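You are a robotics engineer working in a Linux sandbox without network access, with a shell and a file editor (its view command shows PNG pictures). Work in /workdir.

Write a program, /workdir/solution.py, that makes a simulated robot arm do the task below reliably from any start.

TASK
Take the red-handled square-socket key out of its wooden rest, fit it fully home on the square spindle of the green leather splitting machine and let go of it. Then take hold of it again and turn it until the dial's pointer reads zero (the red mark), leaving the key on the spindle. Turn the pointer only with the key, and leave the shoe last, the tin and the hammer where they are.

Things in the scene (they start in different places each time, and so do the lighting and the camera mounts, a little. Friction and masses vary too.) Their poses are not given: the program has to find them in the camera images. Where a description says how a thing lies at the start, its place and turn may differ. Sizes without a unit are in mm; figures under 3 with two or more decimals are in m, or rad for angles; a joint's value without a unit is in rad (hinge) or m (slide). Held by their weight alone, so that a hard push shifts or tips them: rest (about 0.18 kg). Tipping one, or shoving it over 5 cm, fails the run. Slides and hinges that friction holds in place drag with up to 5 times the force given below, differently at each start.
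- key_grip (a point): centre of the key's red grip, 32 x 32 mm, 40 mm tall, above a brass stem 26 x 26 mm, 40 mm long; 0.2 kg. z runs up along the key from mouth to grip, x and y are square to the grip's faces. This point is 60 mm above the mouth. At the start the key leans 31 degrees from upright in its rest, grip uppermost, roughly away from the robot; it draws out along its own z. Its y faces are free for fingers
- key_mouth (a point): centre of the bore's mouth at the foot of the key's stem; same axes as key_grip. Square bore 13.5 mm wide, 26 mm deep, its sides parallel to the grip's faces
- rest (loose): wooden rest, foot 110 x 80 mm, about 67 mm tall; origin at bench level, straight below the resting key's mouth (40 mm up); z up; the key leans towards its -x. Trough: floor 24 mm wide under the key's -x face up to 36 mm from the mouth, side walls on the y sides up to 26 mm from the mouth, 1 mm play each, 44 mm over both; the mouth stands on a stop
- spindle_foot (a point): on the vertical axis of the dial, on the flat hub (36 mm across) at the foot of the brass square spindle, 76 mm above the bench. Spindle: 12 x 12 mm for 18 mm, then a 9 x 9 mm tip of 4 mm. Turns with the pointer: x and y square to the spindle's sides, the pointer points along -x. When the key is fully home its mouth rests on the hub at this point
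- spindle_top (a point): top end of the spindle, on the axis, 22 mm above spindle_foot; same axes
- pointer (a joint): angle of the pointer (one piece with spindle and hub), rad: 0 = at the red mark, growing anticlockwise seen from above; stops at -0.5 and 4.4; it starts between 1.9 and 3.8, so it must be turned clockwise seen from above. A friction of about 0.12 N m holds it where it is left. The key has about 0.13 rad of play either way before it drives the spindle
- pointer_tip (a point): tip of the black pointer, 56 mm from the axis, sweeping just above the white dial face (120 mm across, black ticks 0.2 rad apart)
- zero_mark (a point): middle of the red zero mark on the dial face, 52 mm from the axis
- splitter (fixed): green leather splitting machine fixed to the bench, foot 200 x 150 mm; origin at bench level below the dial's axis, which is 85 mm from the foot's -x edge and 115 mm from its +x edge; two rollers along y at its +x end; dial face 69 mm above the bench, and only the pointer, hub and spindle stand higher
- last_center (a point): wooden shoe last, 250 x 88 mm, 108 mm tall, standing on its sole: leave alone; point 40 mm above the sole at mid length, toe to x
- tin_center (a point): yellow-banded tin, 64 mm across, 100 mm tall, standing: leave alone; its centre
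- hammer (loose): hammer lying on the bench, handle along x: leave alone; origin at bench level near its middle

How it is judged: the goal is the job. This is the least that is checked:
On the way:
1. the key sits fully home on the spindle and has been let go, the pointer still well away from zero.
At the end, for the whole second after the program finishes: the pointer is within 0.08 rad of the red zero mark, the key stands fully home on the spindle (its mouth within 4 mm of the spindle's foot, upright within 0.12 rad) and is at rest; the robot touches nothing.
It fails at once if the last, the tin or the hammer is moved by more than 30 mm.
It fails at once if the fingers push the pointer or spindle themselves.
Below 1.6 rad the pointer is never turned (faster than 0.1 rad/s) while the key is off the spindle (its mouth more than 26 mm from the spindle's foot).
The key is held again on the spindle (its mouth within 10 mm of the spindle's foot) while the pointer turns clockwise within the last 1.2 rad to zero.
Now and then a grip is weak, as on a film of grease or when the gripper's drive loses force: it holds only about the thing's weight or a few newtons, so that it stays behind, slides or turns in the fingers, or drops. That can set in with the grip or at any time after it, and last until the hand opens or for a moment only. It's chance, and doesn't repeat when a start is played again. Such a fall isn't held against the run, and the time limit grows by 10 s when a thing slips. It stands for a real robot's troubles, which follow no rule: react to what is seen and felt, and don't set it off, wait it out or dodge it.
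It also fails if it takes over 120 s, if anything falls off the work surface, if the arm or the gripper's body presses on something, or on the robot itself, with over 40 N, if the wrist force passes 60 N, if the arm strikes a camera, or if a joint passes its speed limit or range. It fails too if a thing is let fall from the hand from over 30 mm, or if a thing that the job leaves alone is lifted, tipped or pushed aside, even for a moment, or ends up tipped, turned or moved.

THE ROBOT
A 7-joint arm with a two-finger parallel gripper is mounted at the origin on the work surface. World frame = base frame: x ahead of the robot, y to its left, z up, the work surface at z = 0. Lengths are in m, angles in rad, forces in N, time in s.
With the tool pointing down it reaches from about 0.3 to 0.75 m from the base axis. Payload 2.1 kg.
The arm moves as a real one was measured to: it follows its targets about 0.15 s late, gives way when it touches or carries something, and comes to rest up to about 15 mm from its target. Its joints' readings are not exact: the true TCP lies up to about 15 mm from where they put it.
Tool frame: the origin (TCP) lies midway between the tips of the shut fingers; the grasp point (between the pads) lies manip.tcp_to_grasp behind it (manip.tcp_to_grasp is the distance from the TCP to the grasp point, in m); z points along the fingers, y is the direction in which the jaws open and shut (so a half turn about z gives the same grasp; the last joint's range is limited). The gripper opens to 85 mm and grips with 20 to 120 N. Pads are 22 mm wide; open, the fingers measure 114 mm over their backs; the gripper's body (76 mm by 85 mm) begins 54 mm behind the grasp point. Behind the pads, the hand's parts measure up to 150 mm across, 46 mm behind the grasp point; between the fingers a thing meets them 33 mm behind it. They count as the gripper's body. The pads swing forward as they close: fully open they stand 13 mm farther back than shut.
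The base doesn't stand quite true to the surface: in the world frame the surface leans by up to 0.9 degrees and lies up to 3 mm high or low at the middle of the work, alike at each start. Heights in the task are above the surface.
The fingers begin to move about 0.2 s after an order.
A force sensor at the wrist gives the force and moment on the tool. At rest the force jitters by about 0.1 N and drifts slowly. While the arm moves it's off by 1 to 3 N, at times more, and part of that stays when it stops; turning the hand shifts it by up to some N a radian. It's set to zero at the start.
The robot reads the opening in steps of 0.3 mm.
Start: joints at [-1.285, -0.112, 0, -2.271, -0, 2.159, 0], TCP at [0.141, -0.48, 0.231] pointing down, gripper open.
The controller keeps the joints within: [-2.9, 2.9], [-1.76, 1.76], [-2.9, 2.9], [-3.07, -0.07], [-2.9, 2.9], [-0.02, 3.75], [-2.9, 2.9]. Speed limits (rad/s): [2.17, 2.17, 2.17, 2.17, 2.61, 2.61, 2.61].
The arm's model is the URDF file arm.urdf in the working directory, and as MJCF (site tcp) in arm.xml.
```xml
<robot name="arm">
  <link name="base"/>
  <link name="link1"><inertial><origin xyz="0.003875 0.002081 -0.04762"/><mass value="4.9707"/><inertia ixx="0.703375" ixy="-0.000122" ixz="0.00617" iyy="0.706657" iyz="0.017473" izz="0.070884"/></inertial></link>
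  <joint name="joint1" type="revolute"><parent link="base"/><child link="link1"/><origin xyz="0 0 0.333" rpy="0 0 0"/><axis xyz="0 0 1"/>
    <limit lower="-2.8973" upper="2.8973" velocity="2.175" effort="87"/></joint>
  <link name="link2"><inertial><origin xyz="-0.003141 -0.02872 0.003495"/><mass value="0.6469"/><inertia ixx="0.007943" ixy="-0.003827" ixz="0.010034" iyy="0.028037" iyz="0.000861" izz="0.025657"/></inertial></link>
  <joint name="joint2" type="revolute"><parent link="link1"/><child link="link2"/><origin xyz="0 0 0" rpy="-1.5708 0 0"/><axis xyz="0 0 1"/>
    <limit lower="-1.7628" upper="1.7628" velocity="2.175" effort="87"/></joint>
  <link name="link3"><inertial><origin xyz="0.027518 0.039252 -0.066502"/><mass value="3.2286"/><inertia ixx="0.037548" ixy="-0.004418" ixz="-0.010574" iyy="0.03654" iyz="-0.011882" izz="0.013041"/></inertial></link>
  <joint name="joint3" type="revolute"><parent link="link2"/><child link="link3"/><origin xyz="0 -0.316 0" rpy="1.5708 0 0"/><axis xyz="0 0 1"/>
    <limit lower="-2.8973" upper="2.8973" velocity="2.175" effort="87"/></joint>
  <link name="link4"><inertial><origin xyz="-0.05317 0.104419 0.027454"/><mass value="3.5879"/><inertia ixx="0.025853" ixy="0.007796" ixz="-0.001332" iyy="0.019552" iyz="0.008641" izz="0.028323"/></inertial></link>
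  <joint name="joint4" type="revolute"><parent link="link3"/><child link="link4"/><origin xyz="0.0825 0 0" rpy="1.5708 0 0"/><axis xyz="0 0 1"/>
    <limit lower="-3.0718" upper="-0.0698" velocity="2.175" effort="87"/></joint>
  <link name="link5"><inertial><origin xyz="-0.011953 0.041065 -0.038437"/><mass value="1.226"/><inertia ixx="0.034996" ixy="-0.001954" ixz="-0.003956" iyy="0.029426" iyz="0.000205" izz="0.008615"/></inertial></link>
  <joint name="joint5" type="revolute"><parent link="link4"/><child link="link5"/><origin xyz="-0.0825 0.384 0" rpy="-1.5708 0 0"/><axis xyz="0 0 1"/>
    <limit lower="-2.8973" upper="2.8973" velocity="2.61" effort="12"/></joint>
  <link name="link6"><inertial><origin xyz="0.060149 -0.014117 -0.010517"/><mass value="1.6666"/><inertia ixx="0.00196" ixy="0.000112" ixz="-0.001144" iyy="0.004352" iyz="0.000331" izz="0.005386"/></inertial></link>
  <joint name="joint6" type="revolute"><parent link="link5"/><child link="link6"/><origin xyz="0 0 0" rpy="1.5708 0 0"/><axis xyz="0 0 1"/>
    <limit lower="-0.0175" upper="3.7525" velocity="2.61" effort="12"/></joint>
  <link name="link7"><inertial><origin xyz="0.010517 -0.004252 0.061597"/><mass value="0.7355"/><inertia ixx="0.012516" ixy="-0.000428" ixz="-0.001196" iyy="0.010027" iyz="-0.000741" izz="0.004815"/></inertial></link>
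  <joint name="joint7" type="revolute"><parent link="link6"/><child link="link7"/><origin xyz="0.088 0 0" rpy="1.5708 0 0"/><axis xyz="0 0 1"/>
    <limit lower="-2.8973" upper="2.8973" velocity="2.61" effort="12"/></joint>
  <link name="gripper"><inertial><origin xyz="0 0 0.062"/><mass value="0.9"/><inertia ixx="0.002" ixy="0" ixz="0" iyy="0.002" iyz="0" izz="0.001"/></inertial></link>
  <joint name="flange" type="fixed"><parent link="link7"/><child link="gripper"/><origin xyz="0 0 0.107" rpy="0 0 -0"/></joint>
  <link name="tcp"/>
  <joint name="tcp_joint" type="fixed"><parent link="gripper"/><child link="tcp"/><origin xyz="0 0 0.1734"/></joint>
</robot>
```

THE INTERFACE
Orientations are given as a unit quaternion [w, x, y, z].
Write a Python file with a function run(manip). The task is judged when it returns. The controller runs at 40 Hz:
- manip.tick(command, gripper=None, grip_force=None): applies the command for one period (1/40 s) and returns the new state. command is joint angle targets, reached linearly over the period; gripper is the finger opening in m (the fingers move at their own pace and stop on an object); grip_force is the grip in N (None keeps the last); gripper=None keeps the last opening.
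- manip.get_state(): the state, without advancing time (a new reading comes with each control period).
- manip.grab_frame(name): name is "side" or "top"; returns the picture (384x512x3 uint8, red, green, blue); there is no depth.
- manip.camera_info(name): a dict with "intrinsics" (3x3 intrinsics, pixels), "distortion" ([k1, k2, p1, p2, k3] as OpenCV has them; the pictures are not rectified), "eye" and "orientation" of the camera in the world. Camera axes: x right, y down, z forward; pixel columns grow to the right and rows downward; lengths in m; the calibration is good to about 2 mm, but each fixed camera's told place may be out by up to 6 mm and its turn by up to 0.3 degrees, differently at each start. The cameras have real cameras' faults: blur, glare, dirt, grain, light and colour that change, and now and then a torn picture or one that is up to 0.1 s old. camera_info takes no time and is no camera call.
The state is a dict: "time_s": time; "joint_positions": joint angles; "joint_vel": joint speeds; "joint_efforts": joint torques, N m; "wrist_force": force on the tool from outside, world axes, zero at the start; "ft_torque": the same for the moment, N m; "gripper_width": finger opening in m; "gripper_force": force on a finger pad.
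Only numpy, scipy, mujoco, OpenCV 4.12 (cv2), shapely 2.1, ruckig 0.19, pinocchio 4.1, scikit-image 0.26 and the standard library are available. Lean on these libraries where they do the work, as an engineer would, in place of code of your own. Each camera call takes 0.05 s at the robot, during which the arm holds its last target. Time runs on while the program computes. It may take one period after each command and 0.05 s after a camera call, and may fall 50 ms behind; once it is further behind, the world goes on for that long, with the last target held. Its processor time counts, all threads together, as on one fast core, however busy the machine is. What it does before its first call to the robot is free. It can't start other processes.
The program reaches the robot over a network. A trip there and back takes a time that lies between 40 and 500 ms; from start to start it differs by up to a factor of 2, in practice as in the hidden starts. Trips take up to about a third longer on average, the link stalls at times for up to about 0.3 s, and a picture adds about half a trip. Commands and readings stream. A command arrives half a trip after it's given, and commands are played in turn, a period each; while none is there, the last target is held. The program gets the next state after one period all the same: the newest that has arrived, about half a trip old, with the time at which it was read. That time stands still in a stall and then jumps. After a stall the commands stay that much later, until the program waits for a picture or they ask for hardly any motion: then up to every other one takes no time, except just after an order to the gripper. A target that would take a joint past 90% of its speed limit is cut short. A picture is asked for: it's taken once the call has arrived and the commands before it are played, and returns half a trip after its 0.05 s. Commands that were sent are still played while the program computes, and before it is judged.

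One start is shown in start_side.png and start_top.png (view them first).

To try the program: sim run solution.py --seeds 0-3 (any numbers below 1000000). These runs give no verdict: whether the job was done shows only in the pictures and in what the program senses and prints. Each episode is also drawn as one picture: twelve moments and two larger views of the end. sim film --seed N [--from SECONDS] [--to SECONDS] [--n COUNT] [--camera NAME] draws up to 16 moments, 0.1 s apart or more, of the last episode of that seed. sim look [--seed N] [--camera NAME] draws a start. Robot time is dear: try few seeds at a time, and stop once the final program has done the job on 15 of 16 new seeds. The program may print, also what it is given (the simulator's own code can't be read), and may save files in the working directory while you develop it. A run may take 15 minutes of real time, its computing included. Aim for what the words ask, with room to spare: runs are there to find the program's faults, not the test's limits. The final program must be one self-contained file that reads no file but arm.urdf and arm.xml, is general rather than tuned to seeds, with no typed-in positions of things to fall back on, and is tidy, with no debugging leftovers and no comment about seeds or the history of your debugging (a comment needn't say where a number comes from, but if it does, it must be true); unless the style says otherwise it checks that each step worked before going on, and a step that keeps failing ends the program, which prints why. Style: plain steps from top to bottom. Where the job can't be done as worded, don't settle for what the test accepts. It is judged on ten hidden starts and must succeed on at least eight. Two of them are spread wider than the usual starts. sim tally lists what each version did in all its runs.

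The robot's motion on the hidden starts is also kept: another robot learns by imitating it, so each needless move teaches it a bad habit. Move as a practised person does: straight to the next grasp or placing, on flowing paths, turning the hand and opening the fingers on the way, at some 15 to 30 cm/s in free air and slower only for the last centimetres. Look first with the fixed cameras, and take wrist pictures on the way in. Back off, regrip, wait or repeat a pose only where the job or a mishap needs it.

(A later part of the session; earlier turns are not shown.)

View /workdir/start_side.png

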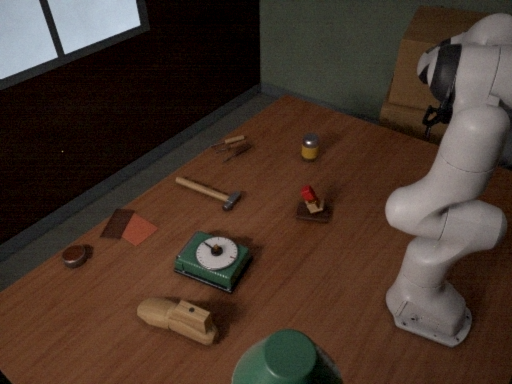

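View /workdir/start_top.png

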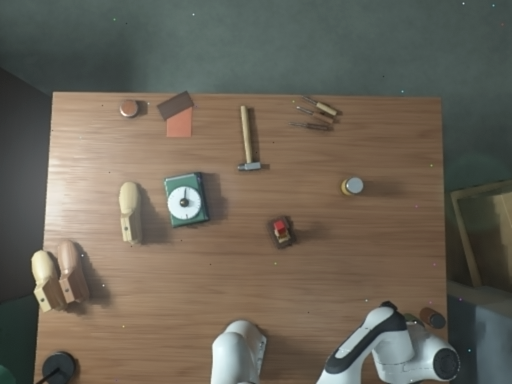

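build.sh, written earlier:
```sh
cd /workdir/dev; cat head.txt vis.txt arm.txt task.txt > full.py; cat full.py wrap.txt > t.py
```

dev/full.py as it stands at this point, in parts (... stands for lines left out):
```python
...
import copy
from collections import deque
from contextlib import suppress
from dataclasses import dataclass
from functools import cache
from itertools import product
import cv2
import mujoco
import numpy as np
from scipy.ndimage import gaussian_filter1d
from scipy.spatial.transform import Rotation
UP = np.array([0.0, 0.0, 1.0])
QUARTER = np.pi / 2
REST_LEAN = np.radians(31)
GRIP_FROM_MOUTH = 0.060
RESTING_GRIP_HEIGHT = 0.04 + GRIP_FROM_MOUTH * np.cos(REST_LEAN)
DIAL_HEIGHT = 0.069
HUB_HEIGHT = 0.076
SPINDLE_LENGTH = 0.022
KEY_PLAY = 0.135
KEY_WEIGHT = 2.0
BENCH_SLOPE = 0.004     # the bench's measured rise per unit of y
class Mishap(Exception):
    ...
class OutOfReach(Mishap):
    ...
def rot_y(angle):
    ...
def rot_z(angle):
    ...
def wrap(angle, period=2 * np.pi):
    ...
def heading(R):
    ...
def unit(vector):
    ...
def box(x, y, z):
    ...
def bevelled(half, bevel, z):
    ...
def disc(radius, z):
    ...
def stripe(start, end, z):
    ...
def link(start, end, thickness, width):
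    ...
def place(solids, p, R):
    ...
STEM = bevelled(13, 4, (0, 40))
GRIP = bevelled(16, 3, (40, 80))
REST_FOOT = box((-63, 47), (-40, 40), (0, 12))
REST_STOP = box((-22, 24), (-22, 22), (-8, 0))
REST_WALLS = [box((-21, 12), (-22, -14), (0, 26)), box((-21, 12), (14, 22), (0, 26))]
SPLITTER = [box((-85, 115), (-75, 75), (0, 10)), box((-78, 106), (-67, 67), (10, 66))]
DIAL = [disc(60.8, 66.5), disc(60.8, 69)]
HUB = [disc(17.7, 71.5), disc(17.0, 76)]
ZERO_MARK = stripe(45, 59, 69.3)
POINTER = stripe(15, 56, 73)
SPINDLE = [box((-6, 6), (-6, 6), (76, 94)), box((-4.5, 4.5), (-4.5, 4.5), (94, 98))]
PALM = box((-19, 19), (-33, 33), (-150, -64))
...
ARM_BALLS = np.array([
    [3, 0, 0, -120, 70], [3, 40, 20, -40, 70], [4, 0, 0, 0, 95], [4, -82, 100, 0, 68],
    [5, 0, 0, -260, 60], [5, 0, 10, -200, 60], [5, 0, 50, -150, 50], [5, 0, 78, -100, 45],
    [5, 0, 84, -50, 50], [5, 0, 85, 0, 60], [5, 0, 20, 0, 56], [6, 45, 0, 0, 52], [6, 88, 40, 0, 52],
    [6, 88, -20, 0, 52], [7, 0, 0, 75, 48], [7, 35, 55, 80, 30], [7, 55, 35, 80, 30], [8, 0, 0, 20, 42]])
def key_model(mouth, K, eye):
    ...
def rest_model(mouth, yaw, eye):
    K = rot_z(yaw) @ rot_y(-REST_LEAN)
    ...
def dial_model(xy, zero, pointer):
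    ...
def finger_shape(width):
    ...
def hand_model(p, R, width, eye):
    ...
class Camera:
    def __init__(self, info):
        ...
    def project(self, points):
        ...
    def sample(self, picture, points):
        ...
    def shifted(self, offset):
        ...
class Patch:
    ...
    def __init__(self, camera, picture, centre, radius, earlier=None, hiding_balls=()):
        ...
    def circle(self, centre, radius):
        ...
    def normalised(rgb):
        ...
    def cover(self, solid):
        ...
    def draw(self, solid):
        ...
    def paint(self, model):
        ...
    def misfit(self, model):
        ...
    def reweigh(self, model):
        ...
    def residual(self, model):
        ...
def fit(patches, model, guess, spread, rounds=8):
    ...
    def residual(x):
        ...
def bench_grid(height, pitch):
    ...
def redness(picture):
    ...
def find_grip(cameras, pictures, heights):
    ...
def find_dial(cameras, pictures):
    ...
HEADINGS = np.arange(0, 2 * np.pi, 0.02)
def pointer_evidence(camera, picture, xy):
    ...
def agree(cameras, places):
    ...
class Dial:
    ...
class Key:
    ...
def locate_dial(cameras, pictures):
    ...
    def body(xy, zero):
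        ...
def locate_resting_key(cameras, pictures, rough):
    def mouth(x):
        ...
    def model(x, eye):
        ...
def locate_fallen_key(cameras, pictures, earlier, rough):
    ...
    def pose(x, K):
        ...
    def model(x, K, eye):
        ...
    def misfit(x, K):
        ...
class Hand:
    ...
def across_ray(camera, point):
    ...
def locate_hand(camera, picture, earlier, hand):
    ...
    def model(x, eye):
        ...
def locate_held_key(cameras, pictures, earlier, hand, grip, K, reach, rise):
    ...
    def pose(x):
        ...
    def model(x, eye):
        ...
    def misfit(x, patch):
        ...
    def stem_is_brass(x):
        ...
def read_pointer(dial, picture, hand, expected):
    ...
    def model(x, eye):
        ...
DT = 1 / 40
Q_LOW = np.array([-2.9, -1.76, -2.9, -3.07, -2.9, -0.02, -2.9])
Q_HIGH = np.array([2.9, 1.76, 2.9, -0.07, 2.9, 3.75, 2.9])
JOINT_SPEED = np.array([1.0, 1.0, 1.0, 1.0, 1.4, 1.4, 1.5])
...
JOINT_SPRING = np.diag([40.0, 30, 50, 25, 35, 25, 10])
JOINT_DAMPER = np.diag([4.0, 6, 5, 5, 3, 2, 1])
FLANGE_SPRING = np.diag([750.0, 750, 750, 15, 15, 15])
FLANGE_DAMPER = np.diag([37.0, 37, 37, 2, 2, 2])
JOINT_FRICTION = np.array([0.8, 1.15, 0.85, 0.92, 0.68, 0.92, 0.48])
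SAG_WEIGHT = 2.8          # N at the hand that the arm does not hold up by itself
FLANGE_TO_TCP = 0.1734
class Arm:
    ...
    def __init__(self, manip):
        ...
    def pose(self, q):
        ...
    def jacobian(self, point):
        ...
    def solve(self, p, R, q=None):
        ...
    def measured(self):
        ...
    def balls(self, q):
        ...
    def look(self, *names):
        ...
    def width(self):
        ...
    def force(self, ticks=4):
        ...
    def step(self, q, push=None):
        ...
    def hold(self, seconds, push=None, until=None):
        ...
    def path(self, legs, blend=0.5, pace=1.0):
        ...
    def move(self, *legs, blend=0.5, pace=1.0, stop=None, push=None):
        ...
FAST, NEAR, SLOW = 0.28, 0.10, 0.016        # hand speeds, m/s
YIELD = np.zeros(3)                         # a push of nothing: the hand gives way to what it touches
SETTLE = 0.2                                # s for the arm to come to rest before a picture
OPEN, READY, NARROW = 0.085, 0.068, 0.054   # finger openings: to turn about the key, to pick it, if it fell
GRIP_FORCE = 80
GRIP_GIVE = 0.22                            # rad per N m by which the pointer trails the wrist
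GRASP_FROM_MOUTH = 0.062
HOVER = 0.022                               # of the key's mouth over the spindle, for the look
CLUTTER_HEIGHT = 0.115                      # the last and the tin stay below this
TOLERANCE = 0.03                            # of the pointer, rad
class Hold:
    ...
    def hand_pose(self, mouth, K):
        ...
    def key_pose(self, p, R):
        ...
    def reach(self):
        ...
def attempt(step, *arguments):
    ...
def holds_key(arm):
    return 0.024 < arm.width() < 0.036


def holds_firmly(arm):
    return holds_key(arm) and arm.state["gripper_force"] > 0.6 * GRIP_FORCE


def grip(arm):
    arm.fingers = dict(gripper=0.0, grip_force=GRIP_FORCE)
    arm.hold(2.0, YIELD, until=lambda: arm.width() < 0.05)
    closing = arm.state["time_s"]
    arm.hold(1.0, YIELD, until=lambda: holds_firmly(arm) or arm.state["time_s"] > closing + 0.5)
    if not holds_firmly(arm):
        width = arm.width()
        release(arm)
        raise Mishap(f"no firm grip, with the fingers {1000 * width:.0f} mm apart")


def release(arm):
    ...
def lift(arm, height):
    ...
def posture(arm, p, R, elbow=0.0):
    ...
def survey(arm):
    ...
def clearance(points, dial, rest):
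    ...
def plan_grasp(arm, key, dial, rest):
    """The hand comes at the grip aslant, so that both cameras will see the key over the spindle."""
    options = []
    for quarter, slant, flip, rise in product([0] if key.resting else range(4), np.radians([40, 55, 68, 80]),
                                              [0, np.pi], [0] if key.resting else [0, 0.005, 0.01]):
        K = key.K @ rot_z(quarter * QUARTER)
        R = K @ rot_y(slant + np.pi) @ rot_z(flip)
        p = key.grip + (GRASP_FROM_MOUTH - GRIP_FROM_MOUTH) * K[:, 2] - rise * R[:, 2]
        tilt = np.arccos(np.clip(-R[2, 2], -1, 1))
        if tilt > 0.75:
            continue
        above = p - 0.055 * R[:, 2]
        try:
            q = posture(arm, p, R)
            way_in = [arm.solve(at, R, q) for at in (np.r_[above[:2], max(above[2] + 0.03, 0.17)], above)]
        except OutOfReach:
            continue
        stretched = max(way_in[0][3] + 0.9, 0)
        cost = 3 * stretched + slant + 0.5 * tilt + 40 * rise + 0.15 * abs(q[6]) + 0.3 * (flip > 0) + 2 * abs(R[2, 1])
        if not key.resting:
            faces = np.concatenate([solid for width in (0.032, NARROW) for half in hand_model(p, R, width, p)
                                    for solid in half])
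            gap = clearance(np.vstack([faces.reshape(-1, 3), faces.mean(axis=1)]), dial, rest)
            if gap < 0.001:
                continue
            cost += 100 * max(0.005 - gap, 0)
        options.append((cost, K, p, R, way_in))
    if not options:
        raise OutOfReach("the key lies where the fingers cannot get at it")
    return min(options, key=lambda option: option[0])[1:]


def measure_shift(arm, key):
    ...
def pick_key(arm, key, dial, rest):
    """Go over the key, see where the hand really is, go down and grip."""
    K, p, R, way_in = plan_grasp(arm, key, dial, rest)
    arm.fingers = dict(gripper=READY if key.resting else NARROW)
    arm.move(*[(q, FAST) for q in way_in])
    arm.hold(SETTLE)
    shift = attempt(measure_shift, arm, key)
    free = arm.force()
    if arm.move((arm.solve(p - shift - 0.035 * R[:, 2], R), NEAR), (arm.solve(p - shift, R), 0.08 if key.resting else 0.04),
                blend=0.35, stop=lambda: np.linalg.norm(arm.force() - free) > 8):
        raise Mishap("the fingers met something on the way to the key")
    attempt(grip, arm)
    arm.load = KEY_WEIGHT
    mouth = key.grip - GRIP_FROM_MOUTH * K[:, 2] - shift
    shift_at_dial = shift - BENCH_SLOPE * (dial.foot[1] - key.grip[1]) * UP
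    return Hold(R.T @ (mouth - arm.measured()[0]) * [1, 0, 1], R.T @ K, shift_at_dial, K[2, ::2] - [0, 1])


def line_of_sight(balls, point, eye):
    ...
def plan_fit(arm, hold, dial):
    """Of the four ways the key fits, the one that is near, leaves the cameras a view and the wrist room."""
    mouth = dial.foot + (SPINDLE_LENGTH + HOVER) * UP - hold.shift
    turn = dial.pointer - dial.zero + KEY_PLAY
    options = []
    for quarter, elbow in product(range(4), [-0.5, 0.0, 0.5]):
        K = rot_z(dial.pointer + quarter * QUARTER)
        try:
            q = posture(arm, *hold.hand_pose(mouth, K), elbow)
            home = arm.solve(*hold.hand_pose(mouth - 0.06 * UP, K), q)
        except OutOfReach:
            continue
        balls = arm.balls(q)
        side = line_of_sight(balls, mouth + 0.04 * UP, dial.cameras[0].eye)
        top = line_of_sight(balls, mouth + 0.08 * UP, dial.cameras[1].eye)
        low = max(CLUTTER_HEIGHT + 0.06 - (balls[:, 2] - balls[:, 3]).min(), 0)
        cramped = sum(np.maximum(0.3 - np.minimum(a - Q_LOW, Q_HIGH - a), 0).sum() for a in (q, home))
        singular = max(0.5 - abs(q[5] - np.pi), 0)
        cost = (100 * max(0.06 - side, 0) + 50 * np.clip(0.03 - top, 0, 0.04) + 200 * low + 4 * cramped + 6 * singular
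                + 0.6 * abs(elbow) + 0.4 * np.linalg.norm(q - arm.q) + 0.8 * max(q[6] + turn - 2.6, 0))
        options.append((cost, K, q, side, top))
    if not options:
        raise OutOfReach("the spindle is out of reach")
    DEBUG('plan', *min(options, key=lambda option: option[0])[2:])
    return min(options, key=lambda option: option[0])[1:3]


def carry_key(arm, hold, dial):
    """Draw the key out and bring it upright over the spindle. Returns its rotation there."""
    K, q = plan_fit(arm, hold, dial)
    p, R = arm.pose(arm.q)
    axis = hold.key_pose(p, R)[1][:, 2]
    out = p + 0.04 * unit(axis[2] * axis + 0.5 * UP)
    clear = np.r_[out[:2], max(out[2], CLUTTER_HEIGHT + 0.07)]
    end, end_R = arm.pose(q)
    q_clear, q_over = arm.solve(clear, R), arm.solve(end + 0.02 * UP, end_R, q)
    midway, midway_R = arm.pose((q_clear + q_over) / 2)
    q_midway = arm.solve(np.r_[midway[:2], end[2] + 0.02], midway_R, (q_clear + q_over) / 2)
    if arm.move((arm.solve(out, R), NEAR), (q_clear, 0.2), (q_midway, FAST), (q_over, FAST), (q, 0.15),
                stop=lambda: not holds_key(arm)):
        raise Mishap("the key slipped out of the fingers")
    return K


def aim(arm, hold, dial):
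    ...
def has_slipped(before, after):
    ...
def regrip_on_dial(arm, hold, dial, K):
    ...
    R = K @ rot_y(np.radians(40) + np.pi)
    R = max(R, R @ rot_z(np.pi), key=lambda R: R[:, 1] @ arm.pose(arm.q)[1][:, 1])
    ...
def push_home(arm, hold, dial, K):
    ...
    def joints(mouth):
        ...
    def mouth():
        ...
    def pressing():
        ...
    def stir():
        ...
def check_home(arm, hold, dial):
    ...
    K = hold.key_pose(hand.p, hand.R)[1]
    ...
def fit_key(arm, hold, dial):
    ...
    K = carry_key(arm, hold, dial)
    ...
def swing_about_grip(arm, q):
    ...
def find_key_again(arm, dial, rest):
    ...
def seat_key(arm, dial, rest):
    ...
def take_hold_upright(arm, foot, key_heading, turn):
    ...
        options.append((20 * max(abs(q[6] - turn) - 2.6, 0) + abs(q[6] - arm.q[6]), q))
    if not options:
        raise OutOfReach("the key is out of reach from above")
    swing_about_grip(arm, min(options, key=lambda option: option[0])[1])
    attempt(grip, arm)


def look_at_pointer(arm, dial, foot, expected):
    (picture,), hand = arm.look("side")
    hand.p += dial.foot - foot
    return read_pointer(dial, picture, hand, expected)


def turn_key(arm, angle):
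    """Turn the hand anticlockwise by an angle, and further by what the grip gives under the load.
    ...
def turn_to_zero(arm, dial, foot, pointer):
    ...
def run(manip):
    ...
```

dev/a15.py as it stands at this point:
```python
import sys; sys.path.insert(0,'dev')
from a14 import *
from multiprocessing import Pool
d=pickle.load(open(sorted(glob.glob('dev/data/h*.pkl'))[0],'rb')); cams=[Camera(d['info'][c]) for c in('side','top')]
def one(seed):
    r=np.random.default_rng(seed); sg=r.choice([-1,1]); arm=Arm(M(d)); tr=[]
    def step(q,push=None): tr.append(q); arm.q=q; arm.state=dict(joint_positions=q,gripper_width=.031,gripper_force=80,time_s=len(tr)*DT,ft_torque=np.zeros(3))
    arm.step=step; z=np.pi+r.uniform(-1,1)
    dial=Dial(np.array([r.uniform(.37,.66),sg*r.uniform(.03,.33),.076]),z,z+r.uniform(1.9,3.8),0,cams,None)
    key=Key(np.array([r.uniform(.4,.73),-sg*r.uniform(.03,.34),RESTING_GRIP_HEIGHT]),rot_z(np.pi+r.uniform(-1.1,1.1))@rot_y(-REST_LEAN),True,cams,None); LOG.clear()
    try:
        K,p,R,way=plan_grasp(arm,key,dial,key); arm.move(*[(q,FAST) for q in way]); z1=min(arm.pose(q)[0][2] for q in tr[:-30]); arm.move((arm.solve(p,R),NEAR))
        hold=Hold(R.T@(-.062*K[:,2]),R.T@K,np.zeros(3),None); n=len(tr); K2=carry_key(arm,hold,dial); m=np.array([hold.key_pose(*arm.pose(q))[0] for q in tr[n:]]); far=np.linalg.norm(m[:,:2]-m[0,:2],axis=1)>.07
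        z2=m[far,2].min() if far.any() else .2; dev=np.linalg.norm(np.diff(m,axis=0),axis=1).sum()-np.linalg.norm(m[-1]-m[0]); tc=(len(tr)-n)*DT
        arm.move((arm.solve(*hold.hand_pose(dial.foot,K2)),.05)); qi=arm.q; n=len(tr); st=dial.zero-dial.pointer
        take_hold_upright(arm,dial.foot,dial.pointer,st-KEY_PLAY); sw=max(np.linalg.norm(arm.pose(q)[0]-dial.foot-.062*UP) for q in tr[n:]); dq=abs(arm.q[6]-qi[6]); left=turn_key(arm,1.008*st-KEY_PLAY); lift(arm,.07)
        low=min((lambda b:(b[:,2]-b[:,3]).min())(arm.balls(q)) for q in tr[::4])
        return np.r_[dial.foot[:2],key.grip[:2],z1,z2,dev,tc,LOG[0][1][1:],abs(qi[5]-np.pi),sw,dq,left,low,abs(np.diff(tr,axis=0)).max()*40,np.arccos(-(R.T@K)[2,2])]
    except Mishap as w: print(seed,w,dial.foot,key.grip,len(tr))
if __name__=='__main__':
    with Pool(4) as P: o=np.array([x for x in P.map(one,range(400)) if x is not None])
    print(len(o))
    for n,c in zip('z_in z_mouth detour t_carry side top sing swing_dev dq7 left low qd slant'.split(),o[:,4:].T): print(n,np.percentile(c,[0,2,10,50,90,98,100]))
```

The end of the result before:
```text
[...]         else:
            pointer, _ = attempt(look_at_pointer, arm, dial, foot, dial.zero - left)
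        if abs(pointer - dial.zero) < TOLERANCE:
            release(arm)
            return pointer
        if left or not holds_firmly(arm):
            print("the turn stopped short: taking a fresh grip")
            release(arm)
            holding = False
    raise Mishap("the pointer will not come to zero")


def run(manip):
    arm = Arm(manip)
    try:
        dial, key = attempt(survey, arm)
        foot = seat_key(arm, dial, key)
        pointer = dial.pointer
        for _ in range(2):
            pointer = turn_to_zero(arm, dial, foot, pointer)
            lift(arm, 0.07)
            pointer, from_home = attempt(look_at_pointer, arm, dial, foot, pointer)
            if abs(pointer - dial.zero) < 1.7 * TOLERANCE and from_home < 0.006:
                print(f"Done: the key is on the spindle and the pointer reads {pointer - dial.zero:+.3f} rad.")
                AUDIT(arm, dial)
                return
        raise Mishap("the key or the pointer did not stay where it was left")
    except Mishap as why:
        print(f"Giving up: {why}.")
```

```bash
cd /workdir; python - <<'E'
s=open('dev/task.txt').read()
s=s.replace("""            home = arm.solve(*hold.hand_pose(mouth - 0.06 * UP, K), q)
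""","""            over, home = (arm.solve(*hold.hand_pose(mouth + height * UP, K), q) for height in (0.02, -0.06))
""")
s=s.replace("singular = max(0.5 - abs(q[5] - np.pi), 0)","singular = max(0.5 - abs(q[5] - np.pi), 0) + max(over[3] + 1.1, 0)")
s=s.replace("options.append((cost, K, q, side, top))","options.append((cost, K, over, q))").replace("[2:])\n    return min(options, key=lambda option: option[0])[1:3]","[3:])\n    return min(options, key=lambda option: option[0])[1:]")
s=s.replace("K, q = plan_fit(","K, q_over, q = plan_fit(")
s=s.replace("""    clear = np.r_[out[:2], max(out[2], CLUTTER_HEIGHT + 0.07)]
    end, end_R = arm.pose(q)
    q_clear, q_over = arm.solve(clear, R), arm.solve(end + 0.02 * UP, end_R, q)
    midway, midway_R = arm.pose((q_clear + q_over) / 2)
    q_midway = arm.solve(np.r_[midway[:2], end[2] + 0.02], midway_R, (q_clear + q_over) / 2)
""","""    q_clear = arm.solve(np.r_[out[:2], max(out[2], CLUTTER_HEIGHT + 0.07)], R)
    q_midway = (q_clear + q_over) / 2
    midway, midway_R = arm.pose(q_midway)
    with suppress(OutOfReach):      # keep the path from sagging or bulging
        q_midway = arm.solve(np.r_[midway[:2], arm.pose(q_over)[0][2]], midway_R, q_midway)
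""")
s=s.replace("""    if arm.move((arm.solve(p - shift - 0.035 * R[:, 2], R), NEAR), (arm.solve(p - shift, R), 0.08 if key.resting else 0.04),
                blend=0.35, stop""","""    lined_up, there = arm.solve(p - shift - 0.035 * R[:, 2], R), arm.solve(p - shift, R)
    if arm.move((lined_up, NEAR), (there, 0.08 if key.resting else 0.04),
                blend=0.35, stop""")
s=s.replace("slant, flip, rise in product","slant, flip, shy in product").replace("- rise * R[:, 2]","- shy * R[:, 2]").replace("40 * rise","40 * shy")
s=s.replace('''"""The hand comes at the grip aslant, so that both cameras will see the key over the spindle."""''','''"""The hand comes at the grip aslant: it reaches further, and hides less of the key over the spindle.

    A fallen key may be taken by either pair of faces, and a little shy of its centre to clear the bench.
    """''')
s=s.replace("def grip(arm):\n",'def grip(arm):\n    """Close the fingers; open them again unless they hold the key firmly."""\n')
s=s.replace("def look_at_pointer(arm, dial, foot, expected):\n",'def look_at_pointer(arm, dial, foot, expected):\n    """The pointer\'s heading, and how far from home the key is seen."""\n')
open('dev/task.txt','w').write(s)
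E
cat >> dev/build.sh <<'E'
grep -v -e '^ *DEBUG(' -e '^ *AUDIT(' full.py > ../solution.py
E
sed -i 's/LOG\[0\]\[1\]\[1:\]/0,0/' dev/a15.py; sh dev/build.sh; OMP_NUM_THREADS=1 python dev/a15.py | head -5; sim run dev/t.py --seeds 20-25 | grep -v -e ' dial ' -e drawn -e 'slip?' -e ' rest ' -e ' held ' -e ' plan ' -e ' hand ' -e printed; python dev/view.py 6
```

```text
400
z_in [0.185 0.186 0.187 0.192 0.199 0.203 0.206]
z_mouth [0.12 0.12 0.12 0.12 0.12 0.12 0.12]
detour [0.067 0.071 0.079 0.091 0.111 0.126 0.208]
t_carry [1.925 2.149 2.448 3.    3.578 3.8   4.125]
seed 20: ran (29.35 s, 1.18 s of it while the program computed)
  peaks (forces smoothed over 0.04 s; joint_speed as a share of its limit): {'wrist_N': 8.29, 'joint_speed': 0.61}
    r968423714
    12.8 touch [0.0002, 0.001, 0.0006] [-0.3314, 1.035, 2.1721]
    14.5 in 1.65 [0.0019, -0.0022, -0.0094]
    16.1 truth [0.0021, -0.0023, 0.0006] [-0.003, -0.0004, 0.0009] [0.0023, -0.0, 0.0008] [-0.002, 0.0009] [0.0118, 0.0158, 0.9998] [-4.6975, 0.1096, 5.1288]
    21.4 turn -1.9993 0.0
    21.9 pointer 0.2549 [-0.0017, 0.0012] exp 0.0 0.2835 0.0054 0.1646 0.0646
    22.8 turn -0.2353 0.0
    23.2 pointer 0.0118 [-0.0043, 0.0009] exp 0.0 0.0235 0.0078 0.1795 0.06
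    25.2 pointer 0.0094 [-0.0007, -0.0007] exp -0.0078 0.0235 0.008 0.1756 0.0687
    Done: the key is on the spindle and the pointer reads -0.010 rad.
    27.9 AUDIT [0.004, -0.012]
    end 27.9
seed 21: ran (29.03 s, 1.0 s of it while the program computed)
  peaks (forces smoothed over 0.04 s; joint_speed as a share of its limit): {'wrist_N': 10.96, 'joint_speed': 0.58}
    r968539070
    12.6 touch [0.0001, 0.0002, 0.0001] [-0.6156, -2.087, 3.0472]
    15.0 in 2.425 [0.0038, -0.0025, -0.006]
    16.9 truth [0.0039, -0.0033, -0.0001] [-0.005, 0.0029, -0.0009] [0.0062, 0.0, 0.0012] [-0.0013, 0.0019] [0.0005, -0.0071, 1.0] [-2.2516, -0.5058, 4.1542]
    22.2 turn -2.2859 0.0
    22.7 pointer 0.0298 [-0.001, 0.0001] exp 0.0 0.0318 0.0037 0.2993 0.0692
    24.7 pointer 0.0286 [-0.0006, 0.0006] exp 0.02 0.0318 0.0036 0.2919 0.0711
    Done: the key is on the spindle and the pointer reads +0.019 rad.
    27.6 AUDIT [0.024, 0.02]
    end 27.6
seed 22: ran (28.42 s, 0.97 s of it while the program computed)
  peaks (forces smoothed over 0.04 s; joint_speed as a share of its limit): {'wrist_N': 6.24, 'joint_speed': 0.61}
    r968530449
    14.5 touch [-0.0, -0.0003, -0.0157] [1.0326, 1.8622, 0.1965]
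    14.5 in 0.0 [-0.0, -0.0003, -0.0157]
    15.7 truth [0.0012, 0.0, 0.0017] [-0.0093, 0.0055, 0.0036] [0.004, -0.0, 0.0025] [-0.0008, 0.0027] [-0.0006, 0.0019, 1.0] [-1.3139, -0.1783, 5.1043]
    21.6 turn -2.508 0.0
    22.1 pointer 0.0283 [-0.0008, 0.0027] exp 0.0 0.0387 0.0049 0.2148 0.0274
    24.1 pointer 0.0269 [0.0004, 0.0014] exp -0.0017 0.0187 0.0049 0.2153 0.0291
    Done: the key is on the spindle and the pointer reads -0.003 rad.
    27.0 AUDIT [0.024, 0.0]
    end 27.0
seed 23: ran (36.88 s, 1.92 s of it while the program computed)
  peaks (forces smoothed over 0.04 s; joint_speed as a share of its limit): {'wrist_N': 5.8, 'joint_speed': 0.6}
    r968209102
    looking for the key again: the key slipped out of the fingers
    11.2 rough [0.63, -0.056, 0.084]
    21.2 touch [0.0002, 0.0005, -0.0043] [0.6637, -0.6741, 3.1202]
    23.6 in 2.375 [0.0027, -0.0004, -0.0106]
    25.2 truth [0.0033, -0.0011, -0.0035] [-0.0042, 0.001, -0.0015] [0.0002, 0.0, 0.0026] [-0.0005, 0.0023] [-0.0391, 0.0293, 0.9988] [-3.9959, -2.9924, 2.6998]
    30.6 turn -2.7431 0.0
    31.0 pointer 0.01 [-0.001, 0.0023] exp 0.0 0.003 0.0031 0.293 0.0542
    32.8 pointer 0.0092 [-0.0011, 0.0008] exp 0.0009 0.003 0.0029 0.2966 0.0535
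    Done: the key is on the spindle and the pointer reads +0.000 rad.
    35.4 AUDIT [0.004, -0.004]
    end 35.4
seed 24: ran (34.93 s, 0.85 s of it while the program computed)
  peaks (forces smoothed over 0.04 s; joint_speed as a share of its limit): {'wrist_N': 13.36, 'joint_speed': 0.61}
    r1019408369
    13.8 touch [0.0012, 0.001, 0.0002] [-0.7116, 0.9789, 3.255]
    16.2 in 2.4 [0.0011, -0.0011, -0.0101]
    17.9 truth [0.0016, -0.0023, -0.0001] [-0.0066, 0.0059, -0.0014] [-0.0005, -0.0, 0.0017] [-0.0019, 0.0014] [0.0198, 0.0156, 0.9997] [-6.1332, 0.1122, 7.8526]
    22.5 turn -1.9238 -1.7188
    the turn stopped short: taking a fresh grip
    26.9 turn -1.7188 0.0
    27.4 pointer 0.1037 [-0.0053, 0.0015] exp 0.0 0.0992 0.005 0.2397 0.0422
    28.1 turn -0.0811 0.0
    28.7 pointer 0.0203 [-0.0068, 0.0017] exp 0.0 0.0192 0.0053 0.2801 0.0407
    30.7 pointer 0.0216 [0.0, -0.0006] exp -0.0023 0.0192 0.0055 0.2607 0.0465
    Done: the key is on the spindle and the pointer reads -0.001 rad.
    33.4 AUDIT [0.024, 0.028]
    end 33.4
seed 25: ran (30.89 s, 0.94 s of it while the program computed)
  peaks (forces smoothed over 0.04 s; joint_speed as a share of its limit): {'wrist_N': 13.15, 'joint_speed': 0.59}
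    r1022160939
    12.3 touch [-0.0007, 0.0004, -0.0013] [-1.4421, -1.4497, 2.1428]
    14.3 in 1.975 [-0.0029, 0.0024, -0.0075]
    16.2 truth [-0.0022, 0.0027, 0.0027] [-0.0118, -0.0036, -0.0013] [0.006, 0.0, -0.0007] [0.0002, 0.0002] [0.0033, 0.0066, 1.0] [-1.3189, -1.2921, 6.5987]
    22.7 turn -3.3673 0.0
    23.2 pointer 0.0462 [-0.0004, 0.0025] exp 0.0 0.0344 0.0044 0.2619 0.07
    23.9 turn -0.0525 0.0
    24.5 pointer 0.005 [-0.001, 0.0029] exp 0.0 -0.0056 0.004 0.2727 0.0742
    26.5 pointer 0.0034 [-0.0005, 0.0011] exp 0.0113 -0.0056 0.004 0.2737 0.0785
    Done: the key is on the spindle and the pointer reads +0.010 rad.
    29.4 AUDIT [-0.004, 0.008]
    end 29.4
6 run
['r968530449', 'r968539070', 'r968423714', 'r968209102', 'r1022160939', 'r1019408369']
```

```bash
cd /workdir && sh dev/build.sh; wc solution.py; sed -n 1,420p solution.py
```

```bash
cd /workdir && sed -n '421,800p' solution.py
```

```bash
cd /workdir && sed -n '801,1300p' solution.py; sim tally | tail -30
```

```text
 1147  6813 51758 solution.py
"""Fit the square-socket key on the splitter's spindle, then turn the pointer to zero with it.

Things are located by fitting simple solid models to the two fixed cameras' pictures. Neither the
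cameras nor the joint readings are exact, so the hand is measured against the key before the grasp,
and the key against the spindle before the fit. The last millimetre is found by touch.
"""
import copy
from collections import deque
from contextlib import suppress
from dataclasses import dataclass
from functools import cache
from itertools import product

import cv2
import mujoco
import numpy as np
from scipy.ndimage import gaussian_filter1d
from scipy.spatial.transform import Rotation

UP = np.array([0.0, 0.0, 1.0])
QUARTER = np.pi / 2
REST_LEAN = np.radians(31)
GRIP_FROM_MOUTH = 0.060
RESTING_GRIP_HEIGHT = 0.04 + GRIP_FROM_MOUTH * np.cos(REST_LEAN)
DIAL_HEIGHT = 0.069
HUB_HEIGHT = 0.076
SPINDLE_LENGTH = 0.022
KEY_PLAY = 0.135
KEY_WEIGHT = 2.0
BENCH_SLOPE = 0.004     # the bench's measured rise per unit of y


class Mishap(Exception):
    """A step did not work out."""


class OutOfReach(Mishap):
    """No joint angles give the wanted pose."""


def rot_y(angle):
    return Rotation.from_rotvec([0, angle, 0]).as_matrix()


def rot_z(angle):
    return Rotation.from_rotvec([0, 0, angle]).as_matrix()


def wrap(angle, period=2 * np.pi):
    return (angle + period / 2) % period - period / 2


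def heading(R):
    return np.arctan2(R[1, 0], R[0, 0])


def unit(vector):
    return vector / np.linalg.norm(vector)


# ---------------------------------------------------------------- shapes
# Sizes are given in mm. A solid is an array of convex faces; a model lists solids back to front.

def box(x, y, z):
    corners = np.array([[a, b, c] for a in x for b in y for c in z]) / 1000
    return corners[[[0, 1, 3, 2], [4, 6, 7, 5], [0, 4, 5, 1], [2, 3, 7, 6], [0, 2, 6, 4], [1, 5, 7, 3]]]


def bevelled(half, bevel, z):
    """A square prism with its upright edges cut off."""
    a, b = half, half - bevel
    ring = np.array([(a, -b), (a, b), (b, a), (-b, a), (-a, b), (-a, -b), (-b, -a), (b, -a)])
    corners = np.array([[*xy, height] for height in z for xy in ring]) / 1000
    top = np.array([[7, 0, 1, 2], [7, 2, 3, 6], [6, 3, 4, 5]])
    sides = [[i, (i + 1) % 8, (i + 1) % 8 + 8, i + 8] for i in range(8)]
    return corners[np.vstack([sides, top + 8, top[:, ::-1]])]


def disc(radius, z):
    a = np.linspace(0, 2 * np.pi, 24, endpoint=False)
    return np.stack([radius * np.cos(a), radius * np.sin(a), np.full(24, z)], -1)[None] / 1000


def stripe(start, end, z):
    return np.array([[[start, -1.5, z], [end, -1.5, z], [end, 1.5, z], [start, 1.5, z]]]) / 1000


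def link(start, end, thickness, width):
    """A bar between two (y, z) points of the tool frame."""
    along = np.subtract(end, start)
    bar = box((-width / 2, width / 2), (0, np.hypot(*along)), (-thickness / 2, thickness / 2))
    c, s = unit(along)
    return bar @ [[1, 0, 0], [0, c, s], [0, -s, c]] + np.array([0, *start]) / 1000


def place(solids, p, R):
    return [solid @ R.T + p for solid in solids]


STEM = bevelled(13, 4, (0, 40))
GRIP = bevelled(16, 3, (40, 80))
REST_FOOT = box((-63, 47), (-40, 40), (0, 12))
REST_STOP = box((-22, 24), (-22, 22), (-8, 0))
REST_WALLS = [box((-21, 12), (-22, -14), (0, 26)), box((-21, 12), (14, 22), (0, 26))]
SPLITTER = [box((-85, 115), (-75, 75), (0, 10)), box((-78, 106), (-67, 67), (10, 66))]
DIAL = [disc(60.8, 66.5), disc(60.8, 69)]
HUB = [disc(17.7, 71.5), disc(17.0, 76)]
ZERO_MARK = stripe(45, 59, 69.3)
POINTER = stripe(15, 56, 73)
SPINDLE = [box((-6, 6), (-6, 6), (76, 94)), box((-4.5, 4.5), (-4.5, 4.5), (94, 98))]
PALM = box((-19, 19), (-33, 33), (-150, -64))
# Balls (link, x, y, z, radius) that cover the arm where it may hide things from a camera.
ARM_BALLS = np.array([
    [3, 0, 0, -120, 70], [3, 40, 20, -40, 70], [4, 0, 0, 0, 95], [4, -82, 100, 0, 68],
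    [5, 0, 0, -260, 60], [5, 0, 10, -200, 60], [5, 0, 50, -150, 50], [5, 0, 78, -100, 45],
    [5, 0, 84, -50, 50], [5, 0, 85, 0, 60], [5, 0, 20, 0, 56], [6, 45, 0, 0, 52], [6, 88, 40, 0, 52],
    [6, 88, -20, 0, 52], [7, 0, 0, 75, 48], [7, 35, 55, 80, 30], [7, 55, 35, 80, 30], [8, 0, 0, 20, 42]])


def key_model(mouth, K, eye):
    solids = place([STEM, GRIP], mouth, K)
    return solids if (eye - mouth) @ K[:, 2] > 0.04 else solids[::-1]


def rest_model(mouth, yaw, eye):
    K = rot_z(yaw) @ rot_y(-REST_LEAN)
    far, near = REST_WALLS if (eye - mouth) @ K[:, 1] > 0 else REST_WALLS[::-1]
    return (place([REST_FOOT], mouth - 0.04 * UP, rot_z(yaw))
            + place([REST_STOP, far, STEM, near, GRIP], mouth, K))


def dial_model(xy, zero, pointer):
    """The angles are headings in the world."""
    base = np.r_[xy, 0]
    return (place(DIAL + [ZERO_MARK], base, rot_z(zero))
            + place([HUB[0], POINTER, HUB[1]] + SPINDLE, base, rot_z(pointer)))


@cache
def finger_shape(width):
    """The pad and the links of the finger on the tool's +y side, about the grasp point."""
    y = 500 * width
    swing = np.arcsin((y - 4.9) / 57.1)
    z = 57.1 * np.cos(swing) - 56.9
    crank = 0.59 - swing
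    knuckle = (30.6 + 31.8 * np.cos(crank), -89 + 31.8 * np.sin(crank))
    return [link((y + 5.2, z - 19), (y + 5.2, z + 18.7), 10.4, 22),
            link((y + 26, z - 32), (y + 6, z - 15), 11, 19),
            link((12.7, -82.5), (y + 8, z - 26), 13.5, 29),
            link(knuckle, (y + 24.5, z - 24), 11, 23)]


def hand_model(p, R, width, eye):
    """The far finger, and the palm with the near finger, of a hand whose grasp point is at (p, R)."""
    sides = [R * [-1, -1, 1], R]
    far, near = sides if (eye - p) @ R[:, 1] > 0 else sides[::-1]
    return place(finger_shape(width), p, far), place(finger_shape(width) + [PALM], p, near)


# ---------------------------------------------------------------- fitting shapes to pictures

class Camera:
    def __init__(self, info):
        self.focal = np.diag(info["intrinsics"])[:2]
        self.centre = np.array(info["intrinsics"])[:2, 2]
        self.radial = np.array(info["distortion"])[[0, 1, 4]]
        self.eye = np.array(info["eye"], float)
        self.R = Rotation.from_quat(info["orientation"], scalar_first=True).as_matrix()

    def project(self, points):
        local = (points - self.eye) @ self.R
        flat = local[..., :2] / local[..., 2:]
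        r2 = (flat ** 2).sum(-1, keepdims=True)
        k1, k2, k3 = self.radial
        return flat * (1 + r2 * (k1 + r2 * (k2 + r2 * k3))) * self.focal + self.centre

    def sample(self, picture, points):
        """The picture's values where a 2-d array of world points falls."""
        uv = self.project(points).astype(np.float32)
        return cv2.remap(picture, uv[..., 0], uv[..., 1], cv2.INTER_LINEAR, borderMode=cv2.BORDER_REPLICATE)

    def shifted(self, offset):
        camera = copy.copy(self)
        camera.eye = self.eye + offset
        return camera


class Patch:
    """A round piece of a picture. A model is compared with it in whatever colours suit it best.

    Each face of a solid takes a colour of its own; solids grouped in a list share one. What lies
    behind the model is a colour ramp, plus the same place in an earlier picture if one is given,
    and may lie in shadow.
    """

    def __init__(self, camera, picture, centre, radius, earlier=None, hiding_balls=()):
        self.camera = camera
        uv, r = self.circle(centre, radius)
        mask = cv2.circle(np.zeros(picture.shape[:2], np.uint8), np.int32(uv.round()), round(r), 1, -1)
        for ball in hiding_balls:
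            at, size = self.circle(ball[:3], ball[3])
            cv2.circle(mask, np.int32(at.round()), round(size), 0, -1)
        v, u = np.nonzero(mask)
        self.size = len(u)
        if self.size < 200:
            raise Mishap("the view is blocked")
        self.pixels = np.float32([u, v, np.ones_like(u)])
        self.rgb, self.black = self.normalised(picture[v, u])
        self.backdrop = np.vstack([np.ones(self.size), (self.pixels[:2] - uv[:, None]) / r])
        if earlier is not None:
            self.backdrop = np.vstack([self.backdrop, self.normalised(earlier[v, u])[0].T])
        self.weight, self.noise = np.ones(self.size), 1.0
        self.covers = {}

    def circle(self, centre, radius):
        depth = (centre - self.camera.eye) @ self.camera.R[:, 2]
        return self.camera.project(centre), radius * self.camera.focal[0] / depth

    @staticmethod
    def normalised(rgb):
        """Colours with zero mean and unit contrast, and black on that scale."""
        contrast = rgb.std(0).mean() + 1.0
        return (rgb - rgb.mean(0)) / contrast, -rgb.mean(0) / contrast

    def cover(self, solid):
        shape = solid.round(6).tobytes()
        if shape not in self.covers:
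            self.covers[shape] = self.draw(solid)
        return self.covers[shape]

    def draw(self, solid):
        """How much of each pixel each visible face covers, with slightly blurred edges."""
        corner = self.camera.project(solid)
        edge = np.roll(corner, -1, 1) - corner
        normal = edge[..., ::-1] * [1, -1] / (np.linalg.norm(edge, axis=-1, keepdims=True) + 1e-9)
        facing = (corner * edge[..., ::-1] * [1, -1]).sum((1, 2)) < 0
        lines = np.concatenate([normal, -(normal * corner).sum(-1, keepdims=True)], -1)[facing]
        outside = 0.5 - 0.5 * np.tanh(np.float32(lines / 0.9) @ self.pixels)
        if solid.shape[1] == 4:
            return np.maximum(1 - outside[:, :2] - outside[:, 2:], 0).prod(1)
        return 1 - outside.max(1)

    def paint(self, model):
        free, layers = np.ones(self.size), []
        for part in reversed(model):
            if isinstance(part, list):
                faces = 1 - np.prod([1 - np.minimum(self.cover(s).sum(0), 1) for s in part], axis=0)[None]
            else:
                faces = self.cover(part)
            total = faces.sum(0)
            layers.append(faces * (free / np.maximum(total, 1)))
            free = free * np.maximum(1 - total, 0)
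        A = np.vstack(layers + [free * self.backdrop])
        weighted = A * self.weight
        painted = A.T @ np.linalg.solve(weighted @ A.T + 0.02 * np.eye(len(A)), weighted @ self.rgb)
        lit = painted - self.black
        shade = ((painted - self.rgb) * lit).sum(1) / ((lit ** 2).sum(1) + 1e-6)
        return painted - 0.7 * np.clip(shade, 0, 0.55 * free ** 2)[:, None] * lit

    def misfit(self, model):
        """The share of the patch's contrast that the model leaves unexplained."""
        return np.mean(np.log1p(((self.paint(model) - self.rgb) ** 2).mean(1) / 0.3)) * 0.3

    def reweigh(self, model):
        """Give little weight to pixels that the model cannot explain, such as glints and shadows."""
        error = ((self.paint(model) - self.rgb) ** 2).sum(1)
        typical = np.median(error) + 0.004
        self.weight = 1 / (1 + error / (6 * typical))
        self.noise = 2.5 * np.sqrt(np.average(error, weights=self.weight) / 3 + 0.002)

    def residual(self, model):
        return ((self.paint(model) - self.rgb) * np.sqrt(self.weight)[:, None]).ravel() / self.noise


def fit(patches, model, guess, spread, rounds=8):
    """Parameters x for which model(x, eye) matches the patches, and their standard errors.

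    The guess counts as a measurement too, good to about its spread.
    """
    x, spread = np.array(guess, float), np.array(spread, float)
    step = np.where(spread < 0.02, 2e-4, 4e-3)      # spreads under 0.02 are lengths, others angles

    def residual(x):
        return np.concatenate([p.residual(model(x, p.camera.eye)) for p in patches] + [(x - guess) / spread])

    for _ in range(rounds):
        for patch in patches:
            patch.reweigh(model(x, patch.camera.eye))
        r = residual(x)
        J = np.array([residual(x + d) - r for d in np.diag(step)]).T
        covariance = np.linalg.inv(J.T @ J)
        move = -covariance @ J.T @ r
        move = min((k * move / max(1, abs(move).max() / 8) for k in (1, 2, 4)),
                   key=lambda m: np.sum(residual(x + step * m) ** 2))
        x += step * move
        if abs(move).max() < 0.5:
            break
    return x, step * np.sqrt(np.diag(covariance))


def bench_grid(height, pitch):
    x, y = np.meshgrid(np.arange(0.15, 0.9, pitch), np.arange(-0.6, 0.6, pitch), indexing="ij")
    return np.stack([x, y, np.full_like(x, height)], -1)


def redness(picture):
    """High on patches of pure red of the grip's size, low on wood, brass and leather."""
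    soft = cv2.GaussianBlur(picture, (0, 0), 1.0)
    red = (soft @ np.float32([1, -2, 1])) / (soft.mean(-1) + 0.3 * soft.mean() + 5)
    return cv2.GaussianBlur(red, (0, 0), 2.5) - cv2.GaussianBlur(red, (0, 0), 8)


def find_grip(cameras, pictures, heights):
    """Roughly where the key's grip is: the point that looks red to both cameras."""
    maps = [redness(picture) for picture in pictures]
    grid = np.concatenate([bench_grid(height, 0.004) for height in heights])
    seen = [np.maximum(camera.sample(red, grid), 0) for camera, red in zip(cameras, maps)]
    score = np.sqrt(seen[0] * seen[1])
    if score.max() < 0.15:
        raise Mishap("the key is not to be seen")
    return grid.reshape(-1, 3)[score.argmax()]


def find_dial(cameras, pictures):
    """Roughly where each camera sees the dial: a white ring around a dark hub."""
    grid = bench_grid(DIAL_HEIGHT, 0.003)
    r = 3 * np.hypot(*np.mgrid[-22:23, -22:23])
    ring = np.float32((r > 19) & (r < 60))
    scores = [cv2.matchTemplate(camera.sample(picture[..., 2].copy(), grid), ring, cv2.TM_CCOEFF_NORMED)
              for camera, picture in zip(cameras, pictures)]
    near = [cv2.dilate(score, np.ones((9, 9))) for score in scores]
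    both = np.minimum(*near)
    if both.max() < 0.55:
        raise Mishap("the dial is not to be seen")
    i, j = np.unravel_index(both.argmax(), both.shape)
    close = np.hypot(*(np.indices(both.shape) - np.reshape([i, j], (2, 1, 1)))) < 13
    return [grid[22:-22, 22:-22].reshape(-1, 3)[(score * close).argmax()] for score in scores]


HEADINGS = np.arange(0, 2 * np.pi, 0.02)


def pointer_evidence(camera, picture, xy):
    """For each heading, how clearly a thin dark line runs out from the hub."""
    rays = np.stack([np.cos(HEADINGS), np.sin(HEADINGS), 0 * HEADINGS], -1)
    points = np.r_[xy, POINTER[0, 0, 2]] + rays[:, None] * np.arange(0.028, 0.052, 0.002)[:, None]
    shade = np.median(camera.sample(picture, points).sum(-1), axis=1)
    line = gaussian_filter1d(shade, 8, mode="wrap") - gaussian_filter1d(shade, 1.5, mode="wrap")
    return line / (np.median(shade) + 1)


def agree(cameras, places):
    """The mean of the places that the cameras see, and the cameras shifted to see it there."""
    mean = np.mean(places, axis=0)
    return mean, [camera.shifted(mean - at) for camera, at in zip(cameras, places)]


@dataclass
class Dial:
    foot: np.ndarray    # of the spindle
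    zero: float         # heading of the red mark
    pointer: float      # heading of the pointer: zero plus the reading
    skew: float         # how far the side camera misplaces headings near the mark
    cameras: list
    pictures: list      # taken with the arm out of the way


@dataclass
class Key:
    grip: np.ndarray
    K: np.ndarray       # rotation: z from the mouth to the grip
    resting: bool
    cameras: list
    pictures: list


def locate_dial(cameras, pictures):
    views = list(zip(cameras, pictures))
    patches, centres = [], []
    for (camera, picture), rough in zip(views, find_dial(cameras, pictures)):
        patches.append(Patch(camera, picture, rough, 0.069))
        centres.append(fit(patches[-1:], lambda x, eye: place(DIAL[1:] + HUB[1:], np.r_[x, 0], np.eye(3)),
                           rough[:2], [0.005] * 2, rounds=3)[0])
    pointer = HEADINGS[np.argmax(sum(pointer_evidence(*view, xy) for view, xy in zip(views, centres)))]

    # The red mark lies on the machine's long axis, and the outline shows that in any light.
    def body(xy, zero):
        return place(SPLITTER + DIAL[1:] + HUB[1:], np.r_[xy, 0], rot_z(zero + np.pi))

    outlines = [Patch(*view, np.r_[xy, 0.05], 0.13) for view, xy in zip(views, centres)]
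    zeros = pointer - np.arange(1.6, 4.2, 0.17)
    zero = min(zeros, key=lambda a: sum(p.misfit(body(xy, a)) for p, xy in zip(outlines, centres)))
    zeros = [fit([p], lambda x, eye: body(xy, x[0]), [zero], [0.2])[0][0] for p, xy in zip(outlines, centres)]
    fits = [fit([p], lambda x, eye: dial_model(x[:2], *x[2:]), np.r_[xy, np.mean(zeros), pointer],
                [0.003, 0.003, 0.05, 0.1]) for p, xy in zip(patches, centres)]
    found, errors = np.array(fits).transpose(1, 0, 2)
    zeros = np.sort(np.r_[zeros, found[:, 2]])[1:3]
    if np.ptp(zeros) > 0.06 or np.ptp(found[:, 3]) > 0.12:
        raise Mishap("the cameras disagree about the dial")
    foot, cameras = agree(cameras, [np.r_[xy, HUB_HEIGHT] for xy in found[:, :2]])
    pointer = np.average(found[:, 3], weights=1 / (errors[:, 3] ** 2 + 1e-4))
    skew = np.clip(found[0, 2] - zeros.mean(), -0.03, 0.03)
    return Dial(foot, zeros.mean(), pointer, skew, cameras, pictures)


def locate_resting_key(cameras, pictures, rough):
    def mouth(x):
        return np.r_[x[:2], 0.04] + rot_z(x[2])[:, 0] * GRIP_FROM_MOUTH * np.sin(REST_LEAN)

    def model(x, eye):
        return rest_model(mouth(x), x[2], eye)

    patches = [Patch(camera, picture, rough - 0.04 * UP, 0.085) for camera, picture in zip(cameras, pictures)]
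    towards_robot = np.arctan2(-rough[1], -rough[0])
    guess = min((np.r_[rough[:2], towards_robot + a] for a in np.arange(-1.6, 1.61, 0.2)),
                key=lambda x: sum(p.misfit(model(x, p.camera.eye)) for p in patches))
    found = np.array([fit([patch], model, guess, [0.008, 0.008, 0.2], rounds=12)[0] for patch in patches])
    if np.ptp(found[:, 2]) > 0.25 or np.ptp(found[:, :2], axis=0).max() > 0.012:
        raise Mishap("the cameras disagree about the key")
    grip, cameras = agree(cameras, [np.r_[xy, RESTING_GRIP_HEIGHT] for xy in found[:, :2]])
```

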